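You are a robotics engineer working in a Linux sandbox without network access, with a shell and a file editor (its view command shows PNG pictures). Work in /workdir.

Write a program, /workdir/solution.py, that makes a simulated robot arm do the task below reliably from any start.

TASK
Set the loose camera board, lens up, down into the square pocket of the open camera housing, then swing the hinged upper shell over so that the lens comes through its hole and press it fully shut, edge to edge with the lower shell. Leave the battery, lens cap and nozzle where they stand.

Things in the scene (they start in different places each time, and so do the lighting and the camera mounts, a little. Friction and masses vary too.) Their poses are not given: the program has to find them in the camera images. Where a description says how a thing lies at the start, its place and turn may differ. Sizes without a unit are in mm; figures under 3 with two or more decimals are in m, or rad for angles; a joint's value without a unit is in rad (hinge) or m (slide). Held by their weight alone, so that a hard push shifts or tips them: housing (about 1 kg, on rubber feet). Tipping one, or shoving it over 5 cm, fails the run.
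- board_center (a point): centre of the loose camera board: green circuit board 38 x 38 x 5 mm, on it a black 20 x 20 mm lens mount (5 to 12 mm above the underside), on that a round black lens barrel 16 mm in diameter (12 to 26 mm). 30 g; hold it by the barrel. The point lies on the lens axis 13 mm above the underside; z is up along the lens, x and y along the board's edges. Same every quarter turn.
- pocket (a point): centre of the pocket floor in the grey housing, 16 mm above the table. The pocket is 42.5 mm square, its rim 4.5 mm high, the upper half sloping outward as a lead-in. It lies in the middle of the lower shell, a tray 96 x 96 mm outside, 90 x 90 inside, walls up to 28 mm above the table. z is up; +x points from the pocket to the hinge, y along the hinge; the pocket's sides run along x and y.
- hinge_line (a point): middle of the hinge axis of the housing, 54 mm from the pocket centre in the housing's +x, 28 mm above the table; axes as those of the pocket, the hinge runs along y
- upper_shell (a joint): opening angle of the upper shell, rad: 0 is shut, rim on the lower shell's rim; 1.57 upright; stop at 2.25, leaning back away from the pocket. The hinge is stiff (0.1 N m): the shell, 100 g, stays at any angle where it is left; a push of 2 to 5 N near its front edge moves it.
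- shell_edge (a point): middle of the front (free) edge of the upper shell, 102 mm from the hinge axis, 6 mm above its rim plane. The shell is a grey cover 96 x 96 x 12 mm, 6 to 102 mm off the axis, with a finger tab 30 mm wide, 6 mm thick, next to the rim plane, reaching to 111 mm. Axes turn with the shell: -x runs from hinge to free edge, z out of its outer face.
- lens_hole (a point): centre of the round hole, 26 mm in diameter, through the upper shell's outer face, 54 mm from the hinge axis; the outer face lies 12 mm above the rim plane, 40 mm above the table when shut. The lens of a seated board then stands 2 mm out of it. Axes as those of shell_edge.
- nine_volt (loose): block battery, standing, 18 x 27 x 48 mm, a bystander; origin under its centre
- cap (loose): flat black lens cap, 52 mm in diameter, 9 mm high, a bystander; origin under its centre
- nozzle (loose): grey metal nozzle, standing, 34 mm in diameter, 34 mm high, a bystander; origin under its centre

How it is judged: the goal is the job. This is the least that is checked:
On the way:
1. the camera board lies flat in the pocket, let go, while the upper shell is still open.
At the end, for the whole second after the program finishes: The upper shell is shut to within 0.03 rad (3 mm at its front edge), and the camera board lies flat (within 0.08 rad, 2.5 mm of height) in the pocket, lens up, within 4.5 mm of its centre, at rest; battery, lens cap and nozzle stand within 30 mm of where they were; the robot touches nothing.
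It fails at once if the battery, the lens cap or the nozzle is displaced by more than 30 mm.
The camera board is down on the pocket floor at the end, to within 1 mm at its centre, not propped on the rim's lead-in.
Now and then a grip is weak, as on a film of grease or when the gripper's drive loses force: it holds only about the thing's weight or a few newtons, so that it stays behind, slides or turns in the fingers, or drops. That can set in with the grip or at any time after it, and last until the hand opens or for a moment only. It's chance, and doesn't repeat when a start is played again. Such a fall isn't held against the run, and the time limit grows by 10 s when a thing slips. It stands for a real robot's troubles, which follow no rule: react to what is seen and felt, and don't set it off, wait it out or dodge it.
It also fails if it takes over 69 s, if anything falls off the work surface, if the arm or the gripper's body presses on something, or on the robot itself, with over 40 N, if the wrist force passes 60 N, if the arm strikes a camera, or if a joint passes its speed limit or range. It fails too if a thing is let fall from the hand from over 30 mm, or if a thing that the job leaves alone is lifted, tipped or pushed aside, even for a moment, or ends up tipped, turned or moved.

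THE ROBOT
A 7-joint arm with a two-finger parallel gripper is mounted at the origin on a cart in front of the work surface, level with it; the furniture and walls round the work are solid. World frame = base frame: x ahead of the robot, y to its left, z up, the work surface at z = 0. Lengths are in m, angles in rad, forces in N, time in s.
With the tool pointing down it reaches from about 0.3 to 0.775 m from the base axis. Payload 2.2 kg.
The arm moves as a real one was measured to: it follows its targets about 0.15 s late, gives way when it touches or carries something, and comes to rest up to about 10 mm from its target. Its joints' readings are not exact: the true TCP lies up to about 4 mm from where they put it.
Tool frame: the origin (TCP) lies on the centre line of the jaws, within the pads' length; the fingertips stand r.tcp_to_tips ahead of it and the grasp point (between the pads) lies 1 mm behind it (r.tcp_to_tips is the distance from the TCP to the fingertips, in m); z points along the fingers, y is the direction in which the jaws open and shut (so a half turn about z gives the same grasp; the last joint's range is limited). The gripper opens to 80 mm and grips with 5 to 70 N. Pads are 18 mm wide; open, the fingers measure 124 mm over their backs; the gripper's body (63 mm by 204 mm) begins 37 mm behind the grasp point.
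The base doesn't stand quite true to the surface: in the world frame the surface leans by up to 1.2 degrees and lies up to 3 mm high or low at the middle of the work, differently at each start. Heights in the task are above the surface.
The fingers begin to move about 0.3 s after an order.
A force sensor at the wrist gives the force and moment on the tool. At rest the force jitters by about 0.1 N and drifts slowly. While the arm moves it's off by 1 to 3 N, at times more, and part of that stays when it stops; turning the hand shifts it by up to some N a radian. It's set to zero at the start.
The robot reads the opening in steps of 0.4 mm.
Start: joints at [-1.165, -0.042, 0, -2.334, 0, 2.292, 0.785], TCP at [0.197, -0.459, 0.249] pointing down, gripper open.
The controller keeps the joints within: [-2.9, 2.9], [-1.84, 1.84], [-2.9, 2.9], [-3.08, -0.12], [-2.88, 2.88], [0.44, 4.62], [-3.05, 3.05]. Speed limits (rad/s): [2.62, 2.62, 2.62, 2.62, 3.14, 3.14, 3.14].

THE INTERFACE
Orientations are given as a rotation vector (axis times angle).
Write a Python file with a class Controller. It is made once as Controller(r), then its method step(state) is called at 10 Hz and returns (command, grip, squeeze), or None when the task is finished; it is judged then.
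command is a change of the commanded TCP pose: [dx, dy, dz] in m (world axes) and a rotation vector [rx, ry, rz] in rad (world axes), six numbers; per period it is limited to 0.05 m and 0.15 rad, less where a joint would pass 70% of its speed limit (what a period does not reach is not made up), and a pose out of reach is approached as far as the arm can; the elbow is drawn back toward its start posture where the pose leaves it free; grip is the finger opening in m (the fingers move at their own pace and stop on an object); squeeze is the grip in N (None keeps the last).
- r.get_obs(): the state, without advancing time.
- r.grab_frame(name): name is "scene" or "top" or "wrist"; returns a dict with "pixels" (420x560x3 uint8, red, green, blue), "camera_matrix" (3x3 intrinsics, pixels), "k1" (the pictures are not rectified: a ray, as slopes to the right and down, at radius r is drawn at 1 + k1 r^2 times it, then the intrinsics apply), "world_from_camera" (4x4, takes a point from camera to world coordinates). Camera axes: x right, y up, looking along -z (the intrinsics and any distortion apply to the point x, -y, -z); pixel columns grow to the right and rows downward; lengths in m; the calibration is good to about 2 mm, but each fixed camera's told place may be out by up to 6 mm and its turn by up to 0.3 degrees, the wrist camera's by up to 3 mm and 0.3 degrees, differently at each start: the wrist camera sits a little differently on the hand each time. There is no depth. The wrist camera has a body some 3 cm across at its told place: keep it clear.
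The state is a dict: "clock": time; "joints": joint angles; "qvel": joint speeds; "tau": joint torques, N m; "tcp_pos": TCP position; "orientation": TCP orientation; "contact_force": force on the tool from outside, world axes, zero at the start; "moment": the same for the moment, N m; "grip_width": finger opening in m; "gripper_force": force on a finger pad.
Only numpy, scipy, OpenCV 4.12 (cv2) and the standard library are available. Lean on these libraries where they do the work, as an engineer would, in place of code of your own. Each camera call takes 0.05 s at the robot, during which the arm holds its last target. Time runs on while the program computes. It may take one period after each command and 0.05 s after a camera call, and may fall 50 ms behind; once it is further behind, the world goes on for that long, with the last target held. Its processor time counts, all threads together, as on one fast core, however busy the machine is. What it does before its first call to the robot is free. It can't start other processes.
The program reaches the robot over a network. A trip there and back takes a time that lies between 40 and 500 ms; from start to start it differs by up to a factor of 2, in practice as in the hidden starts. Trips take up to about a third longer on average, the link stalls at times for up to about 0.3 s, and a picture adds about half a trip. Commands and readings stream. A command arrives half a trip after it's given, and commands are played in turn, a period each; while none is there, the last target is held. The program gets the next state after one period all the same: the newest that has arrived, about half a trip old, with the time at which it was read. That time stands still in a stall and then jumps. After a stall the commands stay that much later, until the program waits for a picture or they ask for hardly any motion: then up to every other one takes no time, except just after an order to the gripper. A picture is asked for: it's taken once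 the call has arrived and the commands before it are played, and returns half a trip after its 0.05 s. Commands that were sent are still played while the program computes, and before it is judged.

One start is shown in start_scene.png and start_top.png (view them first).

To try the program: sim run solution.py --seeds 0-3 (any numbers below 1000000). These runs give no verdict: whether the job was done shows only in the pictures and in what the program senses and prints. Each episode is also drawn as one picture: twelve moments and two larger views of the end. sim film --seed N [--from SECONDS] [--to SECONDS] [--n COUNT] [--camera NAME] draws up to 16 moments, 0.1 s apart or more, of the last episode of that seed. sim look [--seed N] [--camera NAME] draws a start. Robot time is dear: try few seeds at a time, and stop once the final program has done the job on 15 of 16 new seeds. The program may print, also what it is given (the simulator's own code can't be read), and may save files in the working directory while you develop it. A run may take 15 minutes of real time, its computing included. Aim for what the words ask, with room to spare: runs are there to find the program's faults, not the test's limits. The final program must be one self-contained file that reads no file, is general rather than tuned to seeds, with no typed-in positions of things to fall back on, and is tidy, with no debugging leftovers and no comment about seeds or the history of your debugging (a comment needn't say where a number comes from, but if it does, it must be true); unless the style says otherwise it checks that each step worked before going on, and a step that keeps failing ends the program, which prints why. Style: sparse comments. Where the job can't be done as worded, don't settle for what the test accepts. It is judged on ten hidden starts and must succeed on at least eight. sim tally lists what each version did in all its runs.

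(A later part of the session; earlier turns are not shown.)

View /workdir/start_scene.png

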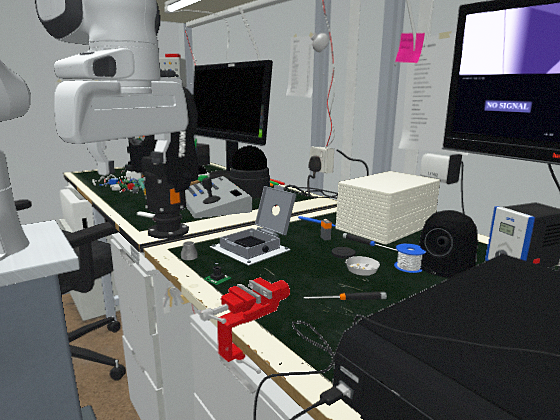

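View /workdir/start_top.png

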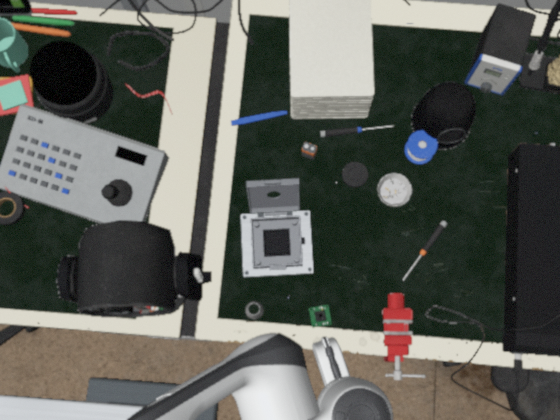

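```bash
cd /workdir; sed -i "s/(d\[0\],d\[0\],d\[7\])/(d[0],d[0],20.5)/; s/g=f\['pixels'\].mean(2);/g=255*(f['pixels'].mean(2)\/255)**GAM;/; 1a import sys;GAM=float(sys.argv[1])" a3.py; sed -i 's/d.max(1)>12/d.max(1)>6/' a3.py; for g in 1 2; do python3 a3.py $g | tail -4; done
cat > part1.py <<'E'
"""Seat the camera board in the housing's pocket and shut the upper shell.

Things have 4x4 poses whose origin lies under their centre. A hand pose is
[x, y, z, lean about x, lean about y, yaw], with the yaw not wrapped.
"""
import itertools

import cv2
import numpy as np
from scipy import ndimage
from scipy.spatial.distance import cdist
from scipy.spatial.transform import Rotation

cv2.setNumThreads(1)

MM = 1e-3
UP = np.array([0, 0, 1.0, 0, 0, 0])
WORK_AREA = np.array([[0.30, -0.58], [0.73, -0.16]])

# Boxes as (low corner, high corner) in the frame of the thing they belong to.
PCB = np.array([[-19, -19, 0], [19, 19, 5]]) * MM
MOUNT = np.array([[-10, -10, 5], [10, 10, 12]]) * MM
BARREL = np.array([[-7.5, -7.5, 12], [7.5, 7.5, 26]]) * MM
PLATE = np.array([[-62, -68, 3], [62, 68, 3.5]]) * MM
TRAY = np.array([[-48, -48, 4], [48, 48, 28]]) * MM
POCKET_BLOCK = np.array([[-25.4, -25.4, 7], [25.4, 25.4, 20.5]]) * MM
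SHELL = np.array([[-102, -48, 0], [-6, 48, 12]]) * MM
TAB = np.array([[-111, -15, 0], [-102, 15, 6]]) * MM
HINGE = np.array([54, 0, 28]) * MM
POCKET_FLOOR = 16 * MM
POCKET_HALF = 21.25 * MM

# Keep-out volumes for the bench's fixed equipment; cylinders are (centre, axis, radius, half length).
BENCH_BOXES = np.array([
    [[0.335, -0.215, 0.15], [0.42, 0.01, 0.32]],    # pan-tilt unit's yoke
    [[0.362, -0.235, 0.15], [0.394, -0.2, 0.19]],   # its socket
    [[0.24, -0.60, 0.0], [0.40, -0.535, 0.06]],     # vice
    [[0.738, -0.495, 0.0], [1.0, -0.33, 0.132]],    # stack of trays
    [[0.47, -0.105, 0.0], [0.72, 0.25, 0.07]],      # console
    [[0.28, -1.1, 0.0], [0.72, -0.72, 0.17]],       # black case
])
BENCH_CYLINDERS = [
    ((0.37, -0.104, 0.278), 0, 0.086, 0.066),       # pan-tilt unit's head
    ((0.378, -0.104, 0.1), 2, 0.065, 0.1),          # its column
    ((0.60, -0.55, 0.0), 2, 0.038, 0.022),          # dish
    ((0.685, -0.595, 0.0), 2, 0.034, 0.055),        # spool
    ((0.75, -0.63, 0.0), 2, 0.065, 0.13),           # dome camera
]

# Spheres (x, y, z, radius) that cover the hand, in the tool frame.
BODY = np.array(
    [(x, y, -53, 16) for x in (-16, 16) for y in np.linspace(-87, 87, 9)]
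    + [(0, y, z, 32) for z in (-80, -110) for y in np.linspace(-74, 74, 6)]
    + [(0, 0, -145, 45), (80, 9, -84, 24), (50, 6, -48, 4)]) * MM
FINGERS = np.array([(0, s * y, z, r) for s in (-1, 1)
                    for y, z, r in ((21, -3, 9), (27, -24, 14))]) * MM
# Spheres that cover a carried board, in world axes from the TCP.
LOAD = np.array([(18 * np.cos(a), 18 * np.sin(a), -15, 10) for a in np.arange(6) * np.pi / 3]) * MM

WANTED_SLACK = 16 * MM
JAW_OPENING = 36 * MM
SQUEEZE = 30.0


class Failure(Exception):
    """A step that can't be completed."""


def pose(position=(0, 0, 0), rotvec=(0, 0, 0)):
    T = np.eye(4)
    T[:3, :3] = Rotation.from_rotvec(rotvec).as_matrix()
    T[:3, 3] = position
    return T


def apply(T, points):
    return points @ T[:3, :3].T + T[:3, 3]


def yaw_of(T):
    return np.arctan2(T[1, 0] - T[0, 1], T[0, 0] + T[1, 1])


def tilt_of(T):
    return np.arccos(np.clip(T[2, 2], -1, 1))


def wrap(angle, period=2 * np.pi):
    return (angle + period / 2) % period - period / 2


def unit(v):
    return v / np.maximum(np.linalg.norm(v, axis=-1, keepdims=True), 1e-9)


def corners(box):
    return np.array(list(itertools.product(*box.T)))


def shell_pose(housing, angle):
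    return housing @ pose(HINGE, (0, angle, 0))


def lean_rotation(hands):
    return Rotation.from_rotvec(hands[..., 3:].reshape(-1, 3) * (1, 1, 0))


def hand_axes(hands):
    spin = Rotation.from_rotvec(hands[..., 3:].reshape(-1, 3) * (0, 0, 1))
    axes = lean_rotation(hands).as_matrix() @ spin.as_matrix() * (1, -1, -1)
    return axes.reshape(hands.shape[:-1] + (3, 3))


def hand_matrix(hand):
    T = pose(hand[:3])
    T[:3, :3] = hand_axes(hand)
    return T


def hand_from_matrix(T, near_yaw):
    upright = T @ np.diag([1.0, -1, -1, 1])
    lean = unit(np.array([-upright[1, 2], upright[0, 2]])) * tilt_of(upright)
    return np.r_[T[:3, 3], lean, near_yaw + wrap(yaw_of(upright) - near_yaw)]


# ---------------------------------------------------------------- vision

class View:
    def __init__(self, frame):
        self.K, self.k1 = frame["camera_matrix"], frame["k1"]
        self.from_world = np.linalg.inv(frame["world_from_camera"])
        red, green, blue = cv2.split(cv2.GaussianBlur(frame["pixels"].astype("f4"), (0, 0), 0.7))
        self.grey = (red + green + blue) / 3
        self.green = green - np.maximum(red, blue)
        self.red = red - np.maximum(green, blue)

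    def project(self, points):
        p = apply(self.from_world, points)
        slope = p[..., :2] * (1, -1) / np.maximum(-p[..., 2:], 0.01)
        r2 = np.minimum((slope ** 2).sum(-1, keepdims=True), 1.5)
        return slope * (1 + self.k1 * r2) * np.diag(self.K)[:2] + self.K[:2, 2]

    def visible(self, pixels, occluders=()):
        """Which pixels are in the picture and off the occluders, given as convex point sets."""
        seen = ((pixels > 3) & (pixels < np.array(self.grey.shape[::-1]) - 4)).all(1)
        for points in occluders:
            hull = cv2.convexHull(self.project(points).astype("f4"))
            seen &= np.array([cv2.pointPolygonTest(hull, p, True) < -3 for p in pixels.tolist()])
        return seen

    def outline(self, T, box):
        """Points on a box's silhouette, in the box's frame, and outward normals in the picture."""
        local = corners(box)
        pixels = self.project(apply(T, local))
        hull = cv2.convexHull(pixels.astype("f4"), returnPoints=False).ravel()
        points, normals = [], []
        for i, j in zip(hull, np.roll(hull, -1)):
            count = int(18 * np.linalg.norm(local[i] - local[j]) / np.ptp(box, axis=0).max())
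            du, dv = unit(pixels[j] - pixels[i])
            points += [local[i] + t * (local[j] - local[i]) for t in np.linspace(0.1, 0.9, count)]
            normals += [(dv, -du)] * count
        return np.array(points), np.array(normals)

    def plan_view(self, image, height, step, border):
        """The work area and a border of so many cells, redrawn on a level grid."""
        axes = [np.arange(-border, int((hi - lo) / step) + border) * step + lo for lo, hi in WORK_AREA.T]
        grid = np.stack(np.meshgrid(*axes, [height], indexing="ij"), -1)[:, :, 0]
        return sample(image, self.project(grid))


def sample(image, pixels):
    return ndimage.map_coordinates(image, [pixels[..., 1], pixels[..., 0]], order=1, mode="nearest")


def edge_slopes(image, pixels, normals, reach):
    offsets = np.arange(-reach - 0.5, reach + 0.6, 0.25)
    profile = sample(image, pixels[:, None] + offsets[:, None] * normals[:, None])
    return offsets[2:-2], profile[:, 4:] - profile[:, :-4]


def fit_outline(view, image, parts, guess, spread, occluders, reaches, min_slope):
    """Fit boxes, each with the sign of its outward edge, to a picture.

    Returns the pose and the share of the outline in view that lies on an edge.
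    """
    x = np.zeros(6)
    for reach in reaches:
        T = guess @ pose(x[:3], x[3:])
        outlines = [view.outline(T, box) for box, _ in parts]
        signs = np.repeat([sign for _, sign in parts], [len(p) for p, _ in outlines])
        points, normals = (np.vstack(a) for a in zip(*outlines))
        pixels = view.project(apply(T, points))
        seen = view.visible(pixels, occluders(T))
        offsets, slopes = edge_slopes(image, pixels, normals, reach)
        slopes = slopes * signs[:, None]
        miss = offsets[(slopes * (1 - 0.4 * (offsets / max(reach, 6)) ** 2)).argmax(1)]
        found = seen & (slopes.max(1) > min_slope)
        if found.sum() < 12:
            return guess, 0.0
        moved = [apply(guess @ pose(d[:3], d[3:]), points) for d in x + 1e-5 * np.eye(6)]
        J = ((view.project(np.array(moved)) - pixels) * normals).sum(-1).T / 1e-5
        prior, step = (1 + reach / 3) ** 2 / np.square(spread), np.zeros(6)
        for scale in (reach, reach / 2, reach / 4, reach / 4):
            w = found / (1 + ((miss - J @ step) / scale) ** 2) ** 2
            step = np.linalg.solve(J.T * w @ J + np.diag(prior), J.T * w @ miss - prior * x)
        x += step
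    return guess @ pose(x[:3], x[3:]), (found & (abs(miss - J @ step) < 1.5)).sum() / seen.sum()


def fit_housing(view, guess, spread, occluders=(), reaches=(24, 16, 10, 6, 4, 3)):
    parts = [(POCKET_BLOCK, 1), (TRAY, 1), (PLATE, -1)]
    return fit_outline(view, view.grey, parts, guess, spread, lambda T: occluders, reaches, 5.0)


def fit_board(view, guess, spread, occluders=(), reaches=(24, 16, 10, 6, 4, 3)):
    def hidden(T):
        return [*occluders, apply(T, corners(BARREL)), apply(T, corners(MOUNT))]
    return fit_outline(view, view.green, [(PCB, -1)], guess, spread, hidden, reaches, 2.0)


def fit_shell_angle(views, housing, angles):
    """The angle at which most of the shell's outline lies on edges, and that share."""
    def support(view, angle):
        T = shell_pose(housing, angle)
        points, normals = view.outline(T, SHELL)
        pixels = view.project(apply(T, points))
        slopes = abs(edge_slopes(view.grey, pixels, normals, 2)[1])
        on_edge = slopes[:, slopes.shape[1] // 2] / (slopes.max(1) + 4)
        return on_edge[view.visible(pixels) & (points[:, 0] < -0.03)]
    scores = [np.concatenate([support(view, a) for view in views] + [np.zeros(3)]).mean() for a in angles]
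    return angles[np.argmax(scores)], max(scores)


def best_match(plan, height, step, border, template, yaws, method):
    u, v = np.mgrid[-border:border + 1, -border:border + 1] * step
    matches = []
    for yaw in yaws:
        x, y = abs(u * np.cos(yaw) + v * np.sin(yaw)), abs(v * np.cos(yaw) - u * np.sin(yaw))
        _, score, _, cell = cv2.minMaxLoc(cv2.matchTemplate(plan, template(x, y).astype("f4"), method))
        matches.append((score, cell[::-1], yaw))
    score, cell, yaw = max(matches)
    return pose((*(WORK_AREA[0] + np.array(cell) * step), height), (0, 0, yaw)), score


def find_housing(top):
    def template(x, y):
        ring = np.maximum(x, y)
        zones = [ring < POCKET_BLOCK[1, 0], ring < TRAY[1, 0], (x < PLATE[1, 0]) & (y < PLATE[1, 1])]
        return np.select(zones, [0.1, 0.55, 1.0], 0.4)
    plan = top.plan_view(top.grey, POCKET_FLOOR, 2 * MM, 42)
    yaws = np.radians(np.arange(-45, 46, 5))
    guess, _ = best_match(plan, 0, 2 * MM, 42, template, yaws, cv2.TM_CCOEFF_NORMED)
    housing, support = fit_housing(top, guess, (0.01, 0.01, 1e-4, 1e-3, 1e-3, 0.2), reaches=(4, 3, 2, 2))
    return housing if support > 0.4 else None


def find_board(top):
    def template(x, y):
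        ring = np.maximum(x, y)
        green = (ring > MOUNT[1, 0]) & (ring < PCB[1, 0])
        return green / green.sum() - ~green / (~green).sum()
    plan = top.plan_view(np.clip(top.green, 12, 50), PCB[1, 2], 2 * MM, 16)
    board, score = best_match(plan, 0, 2 * MM, 16, template, np.radians(np.arange(-45, 45, 5)), cv2.TM_CCORR)
    return board if score > 3.5 else None


def find_bystanders(top, things):
    """Upright cylinders (x, y, radius, height) for the battery and the nozzle; the cap is too low to matter."""
    def peak(score, step):
        cells = np.argwhere(score == ndimage.maximum_filter(score, 15))
        places = WORK_AREA[0] + cells * step
        free = bench_distance(np.c_[places, np.full(len(places), 0.04)]) > 0.02
        for T, radius in things:
            free &= np.linalg.norm(places - T[:2, 3], axis=1) > radius
        return places[np.argmax(np.where(free, score[tuple(cells.T)], -np.inf))]

    copper = np.maximum(top.red, 0) * (top.grey < 140)
    battery = peak(ndimage.gaussian_filter(top.plan_view(copper, 0.04, 2 * MM, 0), 4), 2 * MM)

    # The nozzle's mouth shows as a thin bright ring.
    plan = top.plan_view(top.grey, 0.034, 1.5 * MM, 0)
    ridges = []
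    for a in np.arange(16) * np.pi / 8:
        inner, ring, outer = (
            cv2.warpAffine(plan, np.array([[1, 0, r * np.cos(a)], [0, 1, r * np.sin(a)]]),
                           plan.shape[::-1], borderMode=cv2.BORDER_REPLICATE) for r in (4.5, 7.3, 10))
        ridges.append(np.clip(ring - np.maximum(inner, outer), 0, 12))
    nozzle = peak(np.mean(ridges, 0), 1.5 * MM)
    return np.array([[*battery, 0.022, 0.05], [*nozzle, 0.019, 0.034]])


# ---------------------------------------------------------------- planning

def outside(*gaps):
    """Signed distance from the gaps along perpendicular directions."""
    return np.sqrt(sum(np.maximum(g, 0) ** 2 for g in gaps)) + np.minimum(np.maximum.reduce(gaps), 0)


def box_distance(xyz, box):
    return outside(*(np.maximum(lo - v, v - hi) for v, lo, hi in zip(xyz, *box.tolist())))


def bench_distance(points):
    xyz = np.moveaxis(points, -1, 0)
    distances = [box_distance(xyz, box) for box in BENCH_BOXES]
    for centre, axis, radius, half in BENCH_CYLINDERS:
        d = [v - c for v, c in zip(xyz, centre)]
        along = d.pop(axis)
        distances.append(outside(abs(along) - half, np.hypot(*d) - radius))
    return np.minimum.reduce(distances)


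def arm_posture(hands, axes):
    """Spheres covering wrist and forearm with the elbow up, and the least joint margin in rad."""
    upper, fore, crank = np.hypot(0.316, 0.0825), np.hypot(0.384, 0.0825), np.arctan2(0.0825, 0.384)
    tool = axes[:, :, 2]
    head = hands[:, :3] - 0.211 * tool
    forearm = unit(head * (1, 1, 0)) - UP[:3]
    for _ in range(5):
        offset = unit(forearm - (forearm * tool).sum(1, keepdims=True) * tool)
        wrist = head - 0.088 * offset
        span = np.linalg.norm(wrist - (0, 0, 0.333), axis=1)
        bend = np.arccos(np.clip((fore ** 2 + span ** 2 - upper ** 2) / (2 * fore * span), -1, 1))
        slope = (np.arcsin((wrist[:, 2] - 0.333) / span) - bend - crank)[:, None]
        radial = unit(wrist * (1, 1, 0))
        forearm = radial * np.cos(slope) + UP[:3] * np.sin(slope)
    side = np.cross(offset, tool)
    level = lean_rotation(hands).apply(offset, inverse=True)
    q5 = np.arccos(np.clip((side * np.cross(UP[:3], radial)).sum(1), -1, 1))
    q6 = np.arccos(np.clip(-(forearm * tool).sum(1), -1, 1))
    q7 = np.pi / 4 + np.arctan2(level[:, 1], level[:, 0]) - hands[:, 5]
    margin = np.minimum.reduce([2.0 - q5, 3.0 - q6, q6 - 1.1, 2.92 - abs(q7), (0.70 - span) * 8])
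    links = [(0, 0, 0.052), (0, 0.075, 0.055), (0.05, 0.092, 0.038), (0.09, 0.087, 0.036),
             (0.13, 0.078, 0.038), (0.18, 0.045, 0.052), (0.22, 0, 0.062), (0.29, 0, 0.062)]
    centres = [wrist - back * forearm + out * side for back, out, _ in links]
    centres += [head - 0.03 * tool, head + 0.015 * tool]
    return np.stack(centres, 1), np.array([r for _, _, r in links] + [0.05, 0.05]), margin


def crowding(slack):
    return 10 * (np.maximum(WANTED_SLACK - slack, 0) / WANTED_SLACK) ** 2 + 50 * (slack < 0)


def approach(hands):
    """The way in to a hand pose: lookout, just above, and the pose itself."""
    above = hands + 0.012 * UP
    lookout = above.copy()
    lookout[..., :3] -= 0.045 * hand_axes(hands)[..., 2]
    return np.stack([lookout, above, hands])


def grasp_hand(place, yaw, pitch):
    """The hand on the barrel of a level board, leaning away from its camera by `pitch`."""
    height = MOUNT[1, 2] + 0.0025 + 0.009 * abs(np.sin(pitch)) + 0.008 * np.cos(pitch)
    return np.stack(np.broadcast_arrays(
        place[0], place[1], place[2] + height, pitch * np.sin(yaw), -pitch * np.cos(yaw), yaw), -1)


def pushing_hand(housing, angle, offset, attitudes):
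    """The hand with its shut fingertips on the shell's outer face, near the free edge."""
    shell = shell_pose(housing, angle)
    hands = np.concatenate([np.zeros_like(attitudes), attitudes], -1)
    normal = shell[:3, 2] @ hand_axes(hands)
    depth = 0.008 * (abs(normal[..., 0]) + abs(normal[..., 1]) + abs(normal[..., 2]))
    hands[..., :3] = apply(shell, np.array([-0.087, offset, SHELL[1, 2]])) + depth[..., None] * shell[:3, 2]
    return hands


def travel_time(steps, speed=0.25, turn_rate=1.2):
    return np.maximum(np.linalg.norm(steps[..., :3], axis=-1) / speed,
                      np.linalg.norm(steps[..., 3:], axis=-1) / turn_rate)


class Workspace:
    """What stands where, and hand poses and routes that keep clear of it."""

    GRID_ORIGIN, GRID_STEP = np.array([0.1, -0.8, 0.0]), 4 * MM
    PITCHES = np.radians([-20, -10, 0, 10, 20, 30, 40, 48])
    TURNS = np.radians(np.arange(0, 90, 6))
    QUARTERS = np.arange(-4, 4) * np.pi / 2

    def __init__(self):
        cells = np.moveaxis(np.indices((200, 220, 130), dtype="f4"), 0, -1)
        self.bench = np.array([bench_distance(c * self.GRID_STEP + self.GRID_ORIGIN) for c in cells], "f4")
        self.random = np.random.default_rng(0)
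        self.housing = self.shell_angle = self.board = self.bystanders = None

    def bench_gap(self, points):
        cells = np.moveaxis((points - self.GRID_ORIGIN) / self.GRID_STEP, -1, 0)
        return ndimage.map_coordinates(self.bench, cells, order=0, mode="nearest")

    def slack(self, hands, loaded=False, pushing_at=None):
        """Least room to spare at each hand pose, in m; the fingers don't count while they push the shell."""
        shape, hands = hands.shape[:-1], hands.reshape(-1, 6)
        axes = hand_axes(hands)
        spheres = np.vstack([BODY, FINGERS]) if pushing_at is None else BODY
        points, radii = hands[:, None, :3] + spheres[:, :3] @ axes.transpose(0, 2, 1), spheres[:, 3]
        if loaded:
            points, radii = np.hstack([points, hands[:, None, :3] + LOAD[:, :3]]), np.r_[radii, LOAD[:, 3]]

        def seen_from(T):
            return np.moveaxis(apply(np.linalg.inv(T), points), -1, 0).astype("f4", order="C")

        x, y, z = seen_from(self.housing)
        walls = outside(abs(np.maximum(abs(x), abs(y)) - 0.0465) - 0.0015, z - 0.028)
        on_shell = seen_from(shell_pose(self.housing, self.shell_angle if pushing_at is None else pushing_at))
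        x, y, z = seen_from(np.eye(4))
        gaps = [z + 0.004, walls, box_distance(on_shell, SHELL), box_distance(on_shell, TAB),
                self.bench_gap(points) - 0.008]
        gaps += [outside(np.hypot(x - bx, y - by) - r, z - h) for bx, by, r, h in self.bystanders.tolist()]
        centres, arm_radii, joint_margin = arm_posture(hands, axes)
        arm = (self.bench_gap(centres) - arm_radii).min(1)
        hand = (np.minimum.reduce(gaps) - radii).min(1)
        return np.minimum.reduce([hand, (arm - 0.008) * 0.6, joint_margin * 0.12]).reshape(shape)

    def grasp_table(self, board):
        """Hand poses and their costs, indexed by turn on the board, pitch and quarter turn."""
        turn, pitch, quarter = np.meshgrid(self.TURNS, self.PITCHES, self.QUARTERS, indexing="ij")
        hands = grasp_hand(board[:3, 3], wrap(yaw_of(board), np.pi / 2) + turn + quarter, pitch)
        return hands, crowding(self.slack(approach(hands)).min(0)) + 2 * pitch ** 2

    def seat(self):
        return self.housing @ pose((0, 0, POCKET_FLOOR))

    def plan_transfer(self, yaw_now):
        """Hand poses for taking the board and for setting it down, and the pitch they share."""
        picks, pick_cost = self.grasp_table(self.board)
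        puts, put_cost = self.grasp_table(self.seat())
        pick_cost += 0.1 * abs(picks[..., 5] - yaw_now)
        swing = abs(picks[..., :, None, 5] - puts[..., None, :, 5])
        cost = pick_cost[..., :, None] + put_cost[..., None, :] + 0.25 * swing
        turn, pitch, i, j = np.unravel_index(cost.argmin(), cost.shape)
        return picks[turn, pitch, i], puts[turn, pitch, j], self.PITCHES[pitch]

    def plan_route(self, start, goal, loaded):
        """Waypoints from start to goal, by a random search over two points in between."""
        share = np.linspace(0, 1, 10)[:, None]
        end_slack = self.slack(np.array([start, goal]), loaded)
        allowance = np.interp(np.arange(30), (0, 6, 23, 29),
                              np.insert(np.maximum(WANTED_SLACK - end_slack, 0), 1, (0, 0)))

        def best(routes):
            steps = np.diff(routes, axis=1)
            hands = (routes[:, :-1, None] + share * steps[:, :, None]).reshape(len(routes), -1, 6)
            slack = (self.slack(hands, loaded) + allowance).min(1)
            length = np.linalg.norm(steps[..., :3], axis=-1).sum(1)
            i = np.argmin(travel_time(steps).sum(1) + 3 * length + crowding(slack))
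            return routes[i], slack[i]

        route, slack = best(np.array([
            [start, start + (goal - start) * np.repeat(a, 3) + rise * UP,
             goal + (start - goal) * np.repeat(b, 3) + rise * UP, goal]
            for a, b in itertools.product([(0, 0), (0.25, 0.25), (0.4, 0), (0, 0.5)], repeat=2)
            for rise in (0.01, 0.03, 0.06, 0.12)]))
        for scale in (1, 1, 0.6, 0.6, 0.3, 1.5, 1, 0.5, 0.3):
            if slack > 0.75 * WANTED_SLACK:
                break
            routes = np.repeat(route[None], 100, 0)
            routes[1:, 1:3] += self.random.normal(size=(99, 2, 6)) * scale * (0.04, 0.04, 0.03, 0.15, 0.15, 0.4)
            route, slack = best(routes)
        if slack < 0:
            raise Failure("no clear route for the arm")
        return route

    def plan_closing(self, yaw_now):
        """Hand poses that start behind the shell and swing it nearly shut."""
        leans = [(0, 0)] + [(r * np.cos(a), r * np.sin(a))
                            for r in (0.2, 0.4, 0.65) for a in np.arange(10) * np.pi / 5]
        attitudes = np.array([(*lean, yaw_of(self.housing) + yaw)
                              for lean in leans for yaw in np.arange(-10, 10) * np.pi / 8])
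        turning = 6 * cdist(attitudes, attitudes, "sqeuclidean")
        angles = np.linspace(self.shell_angle, 0, 7)
        behind = np.r_[0.028 * shell_pose(self.housing, min(self.shell_angle, 1.5))[:3, 2], 0, 0, 0]
        plans = []
        for offset in (0.0, -0.028):
            entry = pushing_hand(self.housing, angles[0], offset, attitudes) + behind
            cost = crowding(self.slack(entry)) + 0.3 * abs(attitudes[:, 2] - yaw_now) + 40 * abs(offset)
            parents = []
            for k, angle in enumerate(angles):
                if k:
                    parents.append((cost + turning).argmin(1))
                    cost = (cost + turning).min(1)
                slack = self.slack(pushing_hand(self.housing, angle, offset, attitudes), pushing_at=angle)
                cost = cost + crowding(slack) + (attitudes[:, :2] ** 2).sum(1)
            chain = [cost.argmin()]
            for parent in parents[::-1]:
                chain.append(parent[chain[-1]])
            plans.append((cost.min(), offset, chain))
        _, offset, chain = min(plans)
        sweep = np.linspace(self.shell_angle, min(0.1, self.shell_angle), 25)
        path = np.array([pushing_hand(self.housing, a, offset, np.array(
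            [np.interp(a, angles[::-1], column) for column in attitudes[chain].T])) for a in sweep])
        if min(self.slack(hand, pushing_at=a) for hand, a in zip(path, sweep)) < 0:
            raise Failure("no room to swing the shell shut")
        return np.vstack([path[0] + behind, path])
E
cat > a4.py <<'E'
from part1 import *
import pickle,time
np.set_printoptions(precision=2,suppress=True,linewidth=200)
t=time.time();W=Workspace();print(time.time()-t);I=[];S=[]
for i,f in enumerate(pickle.load(open('d/tops.pkl','rb'))):
    t0=time.time();v=View(f);W.housing=find_housing(v);W.board=find_board(v)
    W.shell_angle,sc=fit_shell_angle([v],W.housing,np.arange(1.4,2.3,.015));W.bystanders=find_bystanders(v,[(W.housing,.085),(W.board,.04)]);t1=time.time()
    S.append((W.housing,W.board,W.shell_angle,W.bystanders))
    m=f['pixels'][...,::-1].copy()
    for T,b in((W.housing,TRAY),(W.board,PCB),(shell_pose(W.housing,W.shell_angle),SHELL)):
        for p in v.project(apply(T,v.outline(T,b)[0]))[::2]: m[int(p[1]+.5),int(p[0]+.5)]=(0,0,255)
    for b in W.bystanders: cv2.circle(m,tuple(v.project(np.r_[b[:2],.035]).astype(int)),12,(0,255,255))
    I.append(m[100:360,160:420])
    a,b,p=W.plan_transfer(-1.165);t2=time.time()
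    print(i,'lid %.2f %.2f'%(W.shell_angle,sc),'pitch',round(np.degrees(p)),'yaw',np.r_[a[5],b[5]],'slack',(1e3*W.slack(approach(np.array([a,b]))).min(0)).round(),end=' ')
    try:
        c=W.plan_closing(b[5]);t3=time.time();sw=np.linspace(W.shell_angle,.1,25)
        print('close',c[0,3:],c[-1,3:],round(1e3*W.slack(c[0]).item()),round(1e3*min(W.slack(h,pushing_at=x).item() for h,x in zip(c[1:],sw))),end=' routes ')
        for s,g,l in((np.array([.197,-.459,.249,0,0,-1.165]),approach(a)[0],0),(approach(a)[0],approach(b)[0],1),(approach(b)[0],c[0],0)):
            r=W.plan_route(s,g,l);H=np.vstack([np.linspace(r[k],r[k+1],60) for k in range(3)]);print('%d/%.1fs/z%.2f'%(1e3*W.slack(H,l).min(),travel_time(np.diff(r,axis=0)).sum(),r[:,2].max()),end=' ')
        print('cpu',np.diff([t0,t1,t2,t3,time.time()]))
    except Failure as e: print(e)
pickle.dump(S,open('d/S.pkl','wb'))
for k in range(2): cv2.imwrite(f'm{k}.png',np.vstack([np.hstack(I[k*30+i*6:k*30+i*6+6]) for i in range(5)]))
E
OMP_NUM_THREADS=1 python3 a4.py
```

View /workdir/m0.png

View /workdir/m1.png

```text
  3.1742e-01] [[-0.0002  0.0034  0.0006  0.0107  0.0003 -0.    ]
 [ 0.0004 -0.     -0.      0.      0.0001  0.0006]
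 [ 0.0001  0.     -0.     -0.0007  0.0001 -0.0003]
 [-0.0001 -0.0001 -0.0001  0.0004 -0.0005 -0.0001]] 0.1845830360912828
  3.1765e-01] [[-0.      0.0032  0.0004  0.0095  0.0004 -0.0002]
 [ 0.0004  0.      0.     -0.0001 -0.0002  0.0005]
 [-0.      0.     -0.0001 -0.0007  0.0004 -0.0002]
 [-0.0002 -0.0001 -0.0002  0.0006 -0.0006  0.    ]] 0.1862106362456757
0.998445987701416
0 lid 2.10 0.72 pitch 48 yaw [1.5  0.81] slack [17.  6.] close [ 0.16 -0.12  2.8 ] [0.47 0.34 2.8 ] 12 9 routes 47/2.3s/z0.25 10/0.9s/z0.09 10/1.8s/z0.15 cpu [0.18 0.06 0.13 0.07]
1 lid 1.82 0.67 pitch 20 yaw [1.66 0.83] slack [-6. 15.] close [-0.12  0.38  0.7 ] [0.  0.  0.7] 21 15 routes -1/2.4s/z0.27 -1/1.4s/z0.21 19/1.0s/z0.17 cpu [0.14 0.05 0.13 0.08]
2 lid 2.01 0.73 pitch 48 yaw [0.37 0.86] slack [24.  4.] close [0.2  0.   2.85] [0.47 0.34 2.85] 20 10 routes 30/1.5s/z0.25 5/1.8s/z0.23 6/1.8s/z0.16 cpu [0.15 0.05 0.14 0.12]
3 lid 1.85 0.74 pitch -20 yaw [-2.04 -2.77] slack [12. 20.] close [ 0.12  0.38 -2.3 ] [ 0.17 -0.08 -2.3 ] 15 13 routes 14/1.9s/z0.25 18/1.5s/z0.21 14/1.1s/z0.17 cpu [0.14 0.05 0.14 0.09]
4 lid 1.97 0.71 pitch 20 yaw [2.01 2.32] slack [12. -4.] close [ 0.16 -0.12  2.85] [0.46 0.34 2.85] 14 9 routes 42/2.7s/z0.25 3/1.2s/z0.10 3/0.9s/z0.16 cpu [0.13 0.04 0.12 0.08]
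5 lid 2.12 0.79 pitch 30 yaw [1.55 0.78] slack [ 8. 15.] close [0.32 0.24 0.23] [0.2  0.   0.23] 15 13 routes 15/2.3s/z0.25 15/1.5s/z0.21 15/1.0s/z0.15 cpu [0.14 0.05 0.11 0.07]
6 lid 1.85 0.63 pitch 48 yaw [-0.    0.96] slack [20.  7.] close [ 0.2   0.   -0.48] [ 0.4   0.   -0.48] 13 13 routes 26/1.4s/z0.25 18/1.0s/z0.09 13/1.4s/z0.17 cpu [0.16 0.05 0.13 0.09]
7 lid 1.95 0.76 pitch 30 yaw [1.17 0.54] slack [3. 7.] close [ 0.32  0.24 -0.59] [ 0.4   0.   -0.59] 16 15 routes 4/2.5s/z0.31 4/1.5s/z0.20 12/1.6s/z0.16 cpu [0.16 0.05 0.12 0.14]
8 lid 1.97 0.71 pitch 30 yaw [-1.69  1.03] slack [11. 15.] close [0.32 0.24 0.59] [0.4  0.   0.59] 14 12 routes 11/1.0s/z0.25 11/2.6s/z0.21 14/1.0s/z0.16 cpu [0.15 0.06 0.13 0.15]
9 lid 1.82 0.71 pitch 30 yaw [ 0.44 -0.34] slack [ 1. 10.] close [-0.12  0.38 -0.21] [ 0.    0.   -0.21] 22 15 routes 15/2.0s/z0.25 11/1.7s/z0.21 10/1.5s/z0.22 cpu [0.14 0.06 0.12 0.08]
10 lid 2.10 0.72 pitch 40 yaw [0.63 0.9 ] slack [10.  4.] close [ 0.06 -0.19 -0.25] [ 0.4   0.   -0.25] 4 8 routes 58/1.6s/z0.25 15/0.8s/z0.09 4/1.3s/z0.15 cpu [0.17 0.06 0.13 0.08]
11 lid 2.00 0.72 pitch 30 yaw [1.36 2.6 ] slack [23.  0.] close [0.16 0.12 2.42] [0.47 0.34 2.42] 14 11 routes 39/2.2s/z0.25 7/1.3s/z0.12 7/0.9s/z0.16 cpu [0.14 0.05 0.12 0.07]
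12 lid 2.06 0.77 pitch 30 yaw [1.48 0.3 ] slack [ 4. 13.] close [ 0.2   0.   -0.23] [ 0.32  0.24 -0.23] 19 9 routes 13/3.0s/z0.25 15/1.5s/z0.15 15/1.0s/z0.16 cpu [0.14 0.05 0.12 0.08]
13 lid 2.12 0.77 pitch 30 yaw [1.59 0.46] slack [ 3. 23.] close [ 0.16  0.12 -0.17] [ 0.32  0.24 -0.17] 20 9 routes 11/2.4s/z0.25 15/1.4s/z0.12 19/1.1s/z0.15 cpu [0.13 0.04 0.1  0.07]
14 lid 1.83 0.69 pitch 48 yaw [0.26 1.29] slack [6. 6.] close [-0.12  0.38  1.03] [-0.06  0.19  1.03] 15 16 routes 6/1.7s/z0.25 6/1.1s/z0.09 14/1.3s/z0.17 cpu [0.12 0.04 0.11 0.11]
15 lid 1.95 0.59 pitch 30 yaw [1.64 2.71] slack [15. -2.] close [0.2  0.   2.42] [0.65 0.   2.42] 12 12 routes 14/2.4s/z0.25 9/1.1s/z0.15 10/0.9s/z0.16 cpu [0.15 0.05 0.13 0.08]
16 lid 2.06 0.76 pitch 30 yaw [1.36 0.73] slack [ 7. 20.] close [-0.12  0.38 -0.11] [ 0.16  0.12 -0.11] 19 10 routes 11/2.3s/z0.25 11/0.8s/z0.12 18/1.3s/z0.16 cpu [0.13 0.05 0.11 0.08]
17 lid 1.83 0.63 pitch 48 yaw [0.68 0.85] slack [24. 12.] close [0.2  0.   2.65] [0.4  0.   2.65] 13 13 routes 52/1.7s/z0.25 21/0.5s/z0.09 13/1.9s/z0.17 cpu [0.16 0.05 0.12 0.08]
18 lid 1.86 0.77 pitch -20 yaw [-1.43 -2.6 ] slack [1. 1.] close [ 0.06  0.19 -0.69] [ 0.06  0.19 -0.69] 17 11 routes 3/2.1s/z0.25 0/1.8s/z0.21 13/1.7s/z0.17 cpu [0.13 0.05 0.13 0.09]
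19 lid 2.09 0.72 pitch 30 yaw [3.26 0.43] slack [-6. 13.] close [ 0.32  0.24 -0.31] [ 0.4   0.   -0.31] 13 13 routes 5/3.7s/z0.33 5/2.5s/z0.21 13/1.2s/z0.15 cpu [0.16 0.05 0.13 0.08]
20 lid 1.94 0.66 pitch 40 yaw [ 1.97 -0.2 ] slack [ 8. 13.] close [0.06 0.19 0.01] [0.2  0.   0.01] 22 9 routes 8/2.7s/z0.32 8/2.3s/z0.15 17/1.5s/z0.24 cpu [0.15 0.05 0.13 0.12]
21 lid 2.03 0.62 pitch 48 yaw [0.28 0.86] slack [24.  3.] close [ 0.16 -0.12  2.85] [0.47 0.34 2.85] 15 9 routes 40/1.4s/z0.25 7/0.9s/z0.09 9/2.1s/z0.16 cpu [0.14 0.05 0.13 0.08]
22 lid 1.98 0.75 pitch 20 yaw [1.55 0.52] slack [-1. 17.] close [ 0.16 -0.12  0.1 ] [0.2 0.  0.1] 12 8 routes 5/2.3s/z0.27 6/1.5s/z0.21 12/1.0s/z0.16 cpu [0.15 0.06 0.13 0.08]
23 lid 1.95 0.72 pitch 48 yaw [0.02 0.88] slack [24.  1.] close [0.2  0.   2.48] [0.46 0.34 2.48] 12 12 routes 26/1.4s/z0.25 7/0.9s/z0.09 7/1.7s/z0.16 cpu [0.14 0.05 0.12 0.08]
24 lid 2.06 0.76 pitch 40 yaw [ 1.97 -0.22] slack [ 8. 12.] close [ 0.12  0.38 -0.01] [ 0.06  0.19 -0.01] 23 11 routes 17/2.7s/z0.25 15/2.1s/z0.14 18/1.2s/z0.16 cpu [0.15 0.05 0.12 0.08]
25 lid 1.89 0.72 pitch 40 yaw [0.7  0.95] slack [8. 2.] close [0.16 0.12 2.65] [0.4  0.   2.65] 15 14 routes 22/1.7s/z0.25 12/0.9s/z0.09 12/1.6s/z0.16 cpu [0.15 0.05 0.13 0.09]
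26 lid 1.88 0.68 pitch 40 yaw [2.08 1.09] slack [22. 11.] close [ 0.16  0.12 -0.24] [ 0.4   0.   -0.24] 11 14 routes 27/2.8s/z0.25 25/1.0s/z0.09 11/1.4s/z0.17 cpu [0.13 0.04 0.11 0.08]
27 lid 2.10 0.78 pitch -20 yaw [-0.37 -2.33] slack [ 2. -1.] close [ 0.32  0.24 -0.13] [ 0.4   0.   -0.13] 23 13 routes 1/1.9s/z0.25 1/1.9s/z0.21 4/1.9s/z0.21 cpu [0.14 0.05 0.14 0.08]
28 lid 2.06 0.62 pitch -10 yaw [-0.19 -0.96] slack [14. -6.] close [0.2  0.   2.42] [0.65 0.   2.42] 11 10 routes 33/1.3s/z0.25 13/1.4s/z0.10 10/2.8s/z0.25 cpu [0.13 0.05 0.12 0.09]
29 lid 1.89 0.73 pitch 20 yaw [-1.99  2.56] slack [14. -4.] close [0.16 0.12 2.58] [0.46 0.34 2.58] 15 14 routes 13/1.3s/z0.25 3/3.8s/z0.21 4/0.8s/z0.16 cpu [0.14 0.05 0.13 0.09]
30 lid 2.00 0.67 pitch 48 yaw [-0.16  1.21] slack [9. 3.] close [0.16 0.12 2.8 ] [0.47 0.34 2.8 ] 9 12 routes 10/1.6s/z0.25 10/1.4s/z0.09 8/1.6s/z0.16 cpu [0.15 0.05 0.12 0.08]
31 lid 1.91 0.68 pitch 30 yaw [ 1.75 -0.03] slack [ 7. 13.] close [-0.12  0.38 -0.03] [ 0.16  0.12 -0.03] 22 13 routes 17/2.5s/z0.27 18/1.6s/z0.15 22/1.1s/z0.17 cpu [0.15 0.05 0.12 0.09]
32 lid 1.95 0.75 pitch 30 yaw [1.8 0.7] slack [19. 15.] close [-0.06  0.19 -0.13] [ 0.    0.   -0.13] 14 9 routes 18/2.6s/z0.25 16/1.1s/z0.15 13/1.2s/z0.16 cpu [0.14 0.05 0.13 0.08]
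33 lid 1.95 0.71 pitch 40 yaw [0.77 0.77] slack [-3. 10.] close [-0.12  0.38 -0.18] [ 0.06 -0.19 -0.18] 24 12 routes 18/2.1s/z0.25 20/1.6s/z0.20 19/1.4s/z0.16 cpu [0.16 0.04 0.11 0.08]
34 lid 2.10 0.64 pitch 30 yaw [1.45 0.94] slack [24. 21.] close [ 0.    0.   -0.29] [ 0.32  0.24 -0.29] 8 4 routes 65/2.2s/z0.25 30/0.7s/z0.10 8/1.3s/z0.15 cpu [0.14 0.05 0.11 0.08]
35 lid 2.06 0.72 pitch 20 yaw [0.87 0.83] slack [ 3. 22.] close [0.12 0.38 0.7 ] [0.16 0.12 0.7 ] 17 14 routes 13/2.1s/z0.25 12/1.4s/z0.21 15/1.0s/z0.16 cpu [0.15 0.05 0.12 0.08]
36 lid 1.86 0.67 pitch 40 yaw [1.75 0.98] slack [22.  1.] close [0.16 0.12 2.68] [0.46 0.33 2.68] 15 14 routes 22/2.5s/z0.25 5/0.8s/z0.09 6/1.6s/z0.17 cpu [0.13 0.04 0.11 0.08]
37 lid 1.85 0.69 pitch 30 yaw [0.47 0.87] slack [ 3. 19.] close [0.12 0.38 0.93] [0.32 0.24 0.93] 14 14 routes 14/1.9s/z0.25 20/1.4s/z0.21 13/1.0s/z0.17 cpu [0.15 0.05 0.12 0.08]
38 lid 1.95 0.61 pitch 40 yaw [-0.02  1.04] slack [24.  9.] close [ 0.2  0.  -0.3] [ 0.4  0.  -0.3] 11 10 routes 31/1.2s/z0.25 17/1.1s/z0.09 10/1.4s/z0.16 cpu [0.15 0.05 0.13 0.08]
39 lid 2.03 0.77 pitch -20 yaw [-1.69 -2.97] slack [5. 8.] close [ 0.12  0.38 -0.53] [ 0.2   0.   -0.53] 18 14 routes 13/1.8s/z0.25 8/1.7s/z0.22 8/2.7s/z0.16 cpu [0.16 0.05 0.11 0.07]
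40 lid 2.04 0.78 pitch 30 yaw [1.38 0.63] slack [12. 11.] close [0.12 0.38 0.08] [0.34 0.   0.08] 18 11 routes 16/2.4s/z0.27 17/1.1s/z0.15 15/1.1s/z0.16 cpu [0.14 0.04 0.1  0.07]
41 lid 2.00 0.66 pitch 30 yaw [1.73 1.17] slack [24.  8.] close [0.   0.   0.23] [0.57 0.   0.23] 9 6 routes 45/2.4s/z0.25 11/0.9s/z0.10 7/1.2s/z0.16 cpu [0.13 0.04 0.11 0.08]
42 lid 1.95 0.63 pitch 40 yaw [1.29 1.07] slack [24. 14.] close [ 0.2   0.   -0.26] [ 0.4   0.   -0.26] 9 10 routes 62/2.1s/z0.25 21/0.6s/z0.09 8/1.4s/z0.16 cpu [0.17 0.05 0.12 0.09]
43 lid 1.95 0.68 pitch 40 yaw [1.27 1.07] slack [24. 20.] close [-0.06  0.19  1.02] [0.4  0.   1.02] 8 10 routes 43/2.1s/z0.25 27/1.0s/z0.09 7/1.1s/z0.16 cpu [0.16 0.05 0.13 0.08]
44 lid 2.00 0.71 pitch 30 yaw [0.14 0.64] slack [24. 17.] close [0.06 0.19 0.32] [0.32 0.24 0.32] 18 10 routes 29/1.2s/z0.25 16/0.5s/z0.10 17/1.0s/z0.16 cpu [0.15 0.05 0.13 0.07]
45 lid 2.03 0.65 pitch 40 yaw [0.51 1.16] slack [24. 16.] close [0.   0.   0.22] [0.55 0.07 0.22] 10 6 routes 43/1.5s/z0.25 13/1.1s/z0.09 9/1.3s/z0.16 cpu [0.16 0.06 0.14 0.09]
46 lid 2.06 0.66 pitch 40 yaw [1.12 1.03] slack [20. 19.] close [ 0.32 -0.24 -0.3 ] [ 0.34  0.   -0.3 ] 3 9 routes 27/2.0s/z0.25 28/1.0s/z0.09 2/1.4s/z0.16 cpu [0.13 0.05 0.15 0.09]
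47 lid 1.86 0.67 pitch 48 yaw [1.33 0.87] slack [24. -2.] close [0.2  0.   2.47] [0.65 0.   2.47] 14 14 routes 35/2.2s/z0.25 4/1.2s/z0.09 4/1.8s/z0.17 cpu [0.17 0.05 0.14 0.09]
48 lid 1.88 0.74 pitch 40 yaw [0.68 1.08] slack [8. 8.] close [ 0.16  0.12 -0.26] [ 0.46  0.34 -0.26] 13 14 routes 22/1.6s/z0.25 13/1.0s/z0.09 13/1.4s/z0.17 cpu [0.15 0.05 0.13 0.08]
49 lid 1.85 0.70 pitch 48 yaw [0.94 1.03] slack [ 6. 13.] close [ 0.16  0.12 -0.31] [ 0.57  0.   -0.31] 14 14 routes 43/1.9s/z0.25 15/0.8s/z0.09 11/1.4s/z0.17 cpu [0.14 0.06 0.12 0.08]
50 lid 1.88 0.71 pitch 30 yaw [1.01 1.16] slack [9. 6.] close [-0.06  0.19  0.72] [0.65 0.   0.72] 12 11 routes 30/1.9s/z0.25 6/1.2s/z0.10 6/1.0s/z0.17 cpu [0.15 0.05 0.13 0.09]
51 lid 1.95 0.75 pitch 10 yaw [1.75 0.32] slack [ 8. 11.] close [-0.12  0.38 -0.2 ] [ 0.06 -0.19 -0.2 ] 21 11 routes 11/2.4s/z0.25 11/1.6s/z0.21 20/1.0s/z0.16 cpu [0.14 0.05 0.12 0.08]
52 lid 2.09 0.77 pitch -20 yaw [-1.66 -2.96] slack [10. 20.] close [ 0.12  0.38 -0.74] [ 0.34  0.   -0.74] 17 11 routes 14/1.8s/z0.25 15/1.6s/z0.21 15/2.2s/z0.16 cpu [0.14 0.05 0.12 0.08]
53 lid 2.04 0.70 pitch 20 yaw [ 1.87 -0.02] slack [ 3. 16.] close [-0.06  0.19  0.29] [-0.06  0.19  0.29] 21 8 routes 7/2.5s/z0.25 7/1.7s/z0.15 20/1.0s/z0.16 cpu [0.15 0.05 0.11 0.08]
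54 lid 2.09 0.67 pitch 30 yaw [ 0.79 -0.47] slack [1. 6.] close [-0.12  0.38  0.05] [0.   0.   0.05] 21 10 routes 16/2.0s/z0.25 5/2.0s/z0.21 5/1.9s/z0.22 cpu [0.14 0.06 0.14 0.12]
55 lid 1.97 0.73 pitch 40 yaw [1.13 0.33] slack [12. 17.] close [0.12 0.38 0.2 ] [0.2 0.  0.2] 18 13 routes 12/2.5s/z0.27 16/1.4s/z0.14 16/1.2s/z0.16 cpu [0.17 0.05 0.13 0.12]
56 lid 1.89 0.66 pitch 40 yaw [0.14 1.  ] slack [24. 12.] close [ 0.2   0.   -0.23] [ 0.4   0.   -0.23] 11 11 routes 36/1.3s/z0.25 24/0.9s/z0.09 11/1.4s/z0.16 cpu [0.15 0.05 0.14 0.09]
57 lid 1.92 0.69 pitch 48 yaw [1.05 0.93] slack [12.  9.] close [0.2  0.   2.63] [0.4  0.   2.63] 12 12 routes 20/2.0s/z0.25 19/0.9s/z0.09 12/1.8s/z0.16 cpu [0.15 0.05 0.14 0.09]
58 lid 2.07 0.77 pitch 40 yaw [1.57 0.31] slack [11. 22.] close [0.32 0.24 0.18] [0.2  0.   0.18] 17 14 routes 14/2.4s/z0.25 14/1.7s/z0.20 16/1.1s/z0.15 cpu [0.16 0.05 0.14 0.08]
59 lid 2.09 0.73 pitch -20 yaw [ 0.12 -2.49] slack [-6.  6.] close [ 0.16  0.12 -0.08] [ 0.32  0.24 -0.08] 20 9 routes 6/2.1s/z0.25 5/2.7s/z0.22 5/2.0s/z0.16 cpu [0.16 0.05 0.12 0.07]
```

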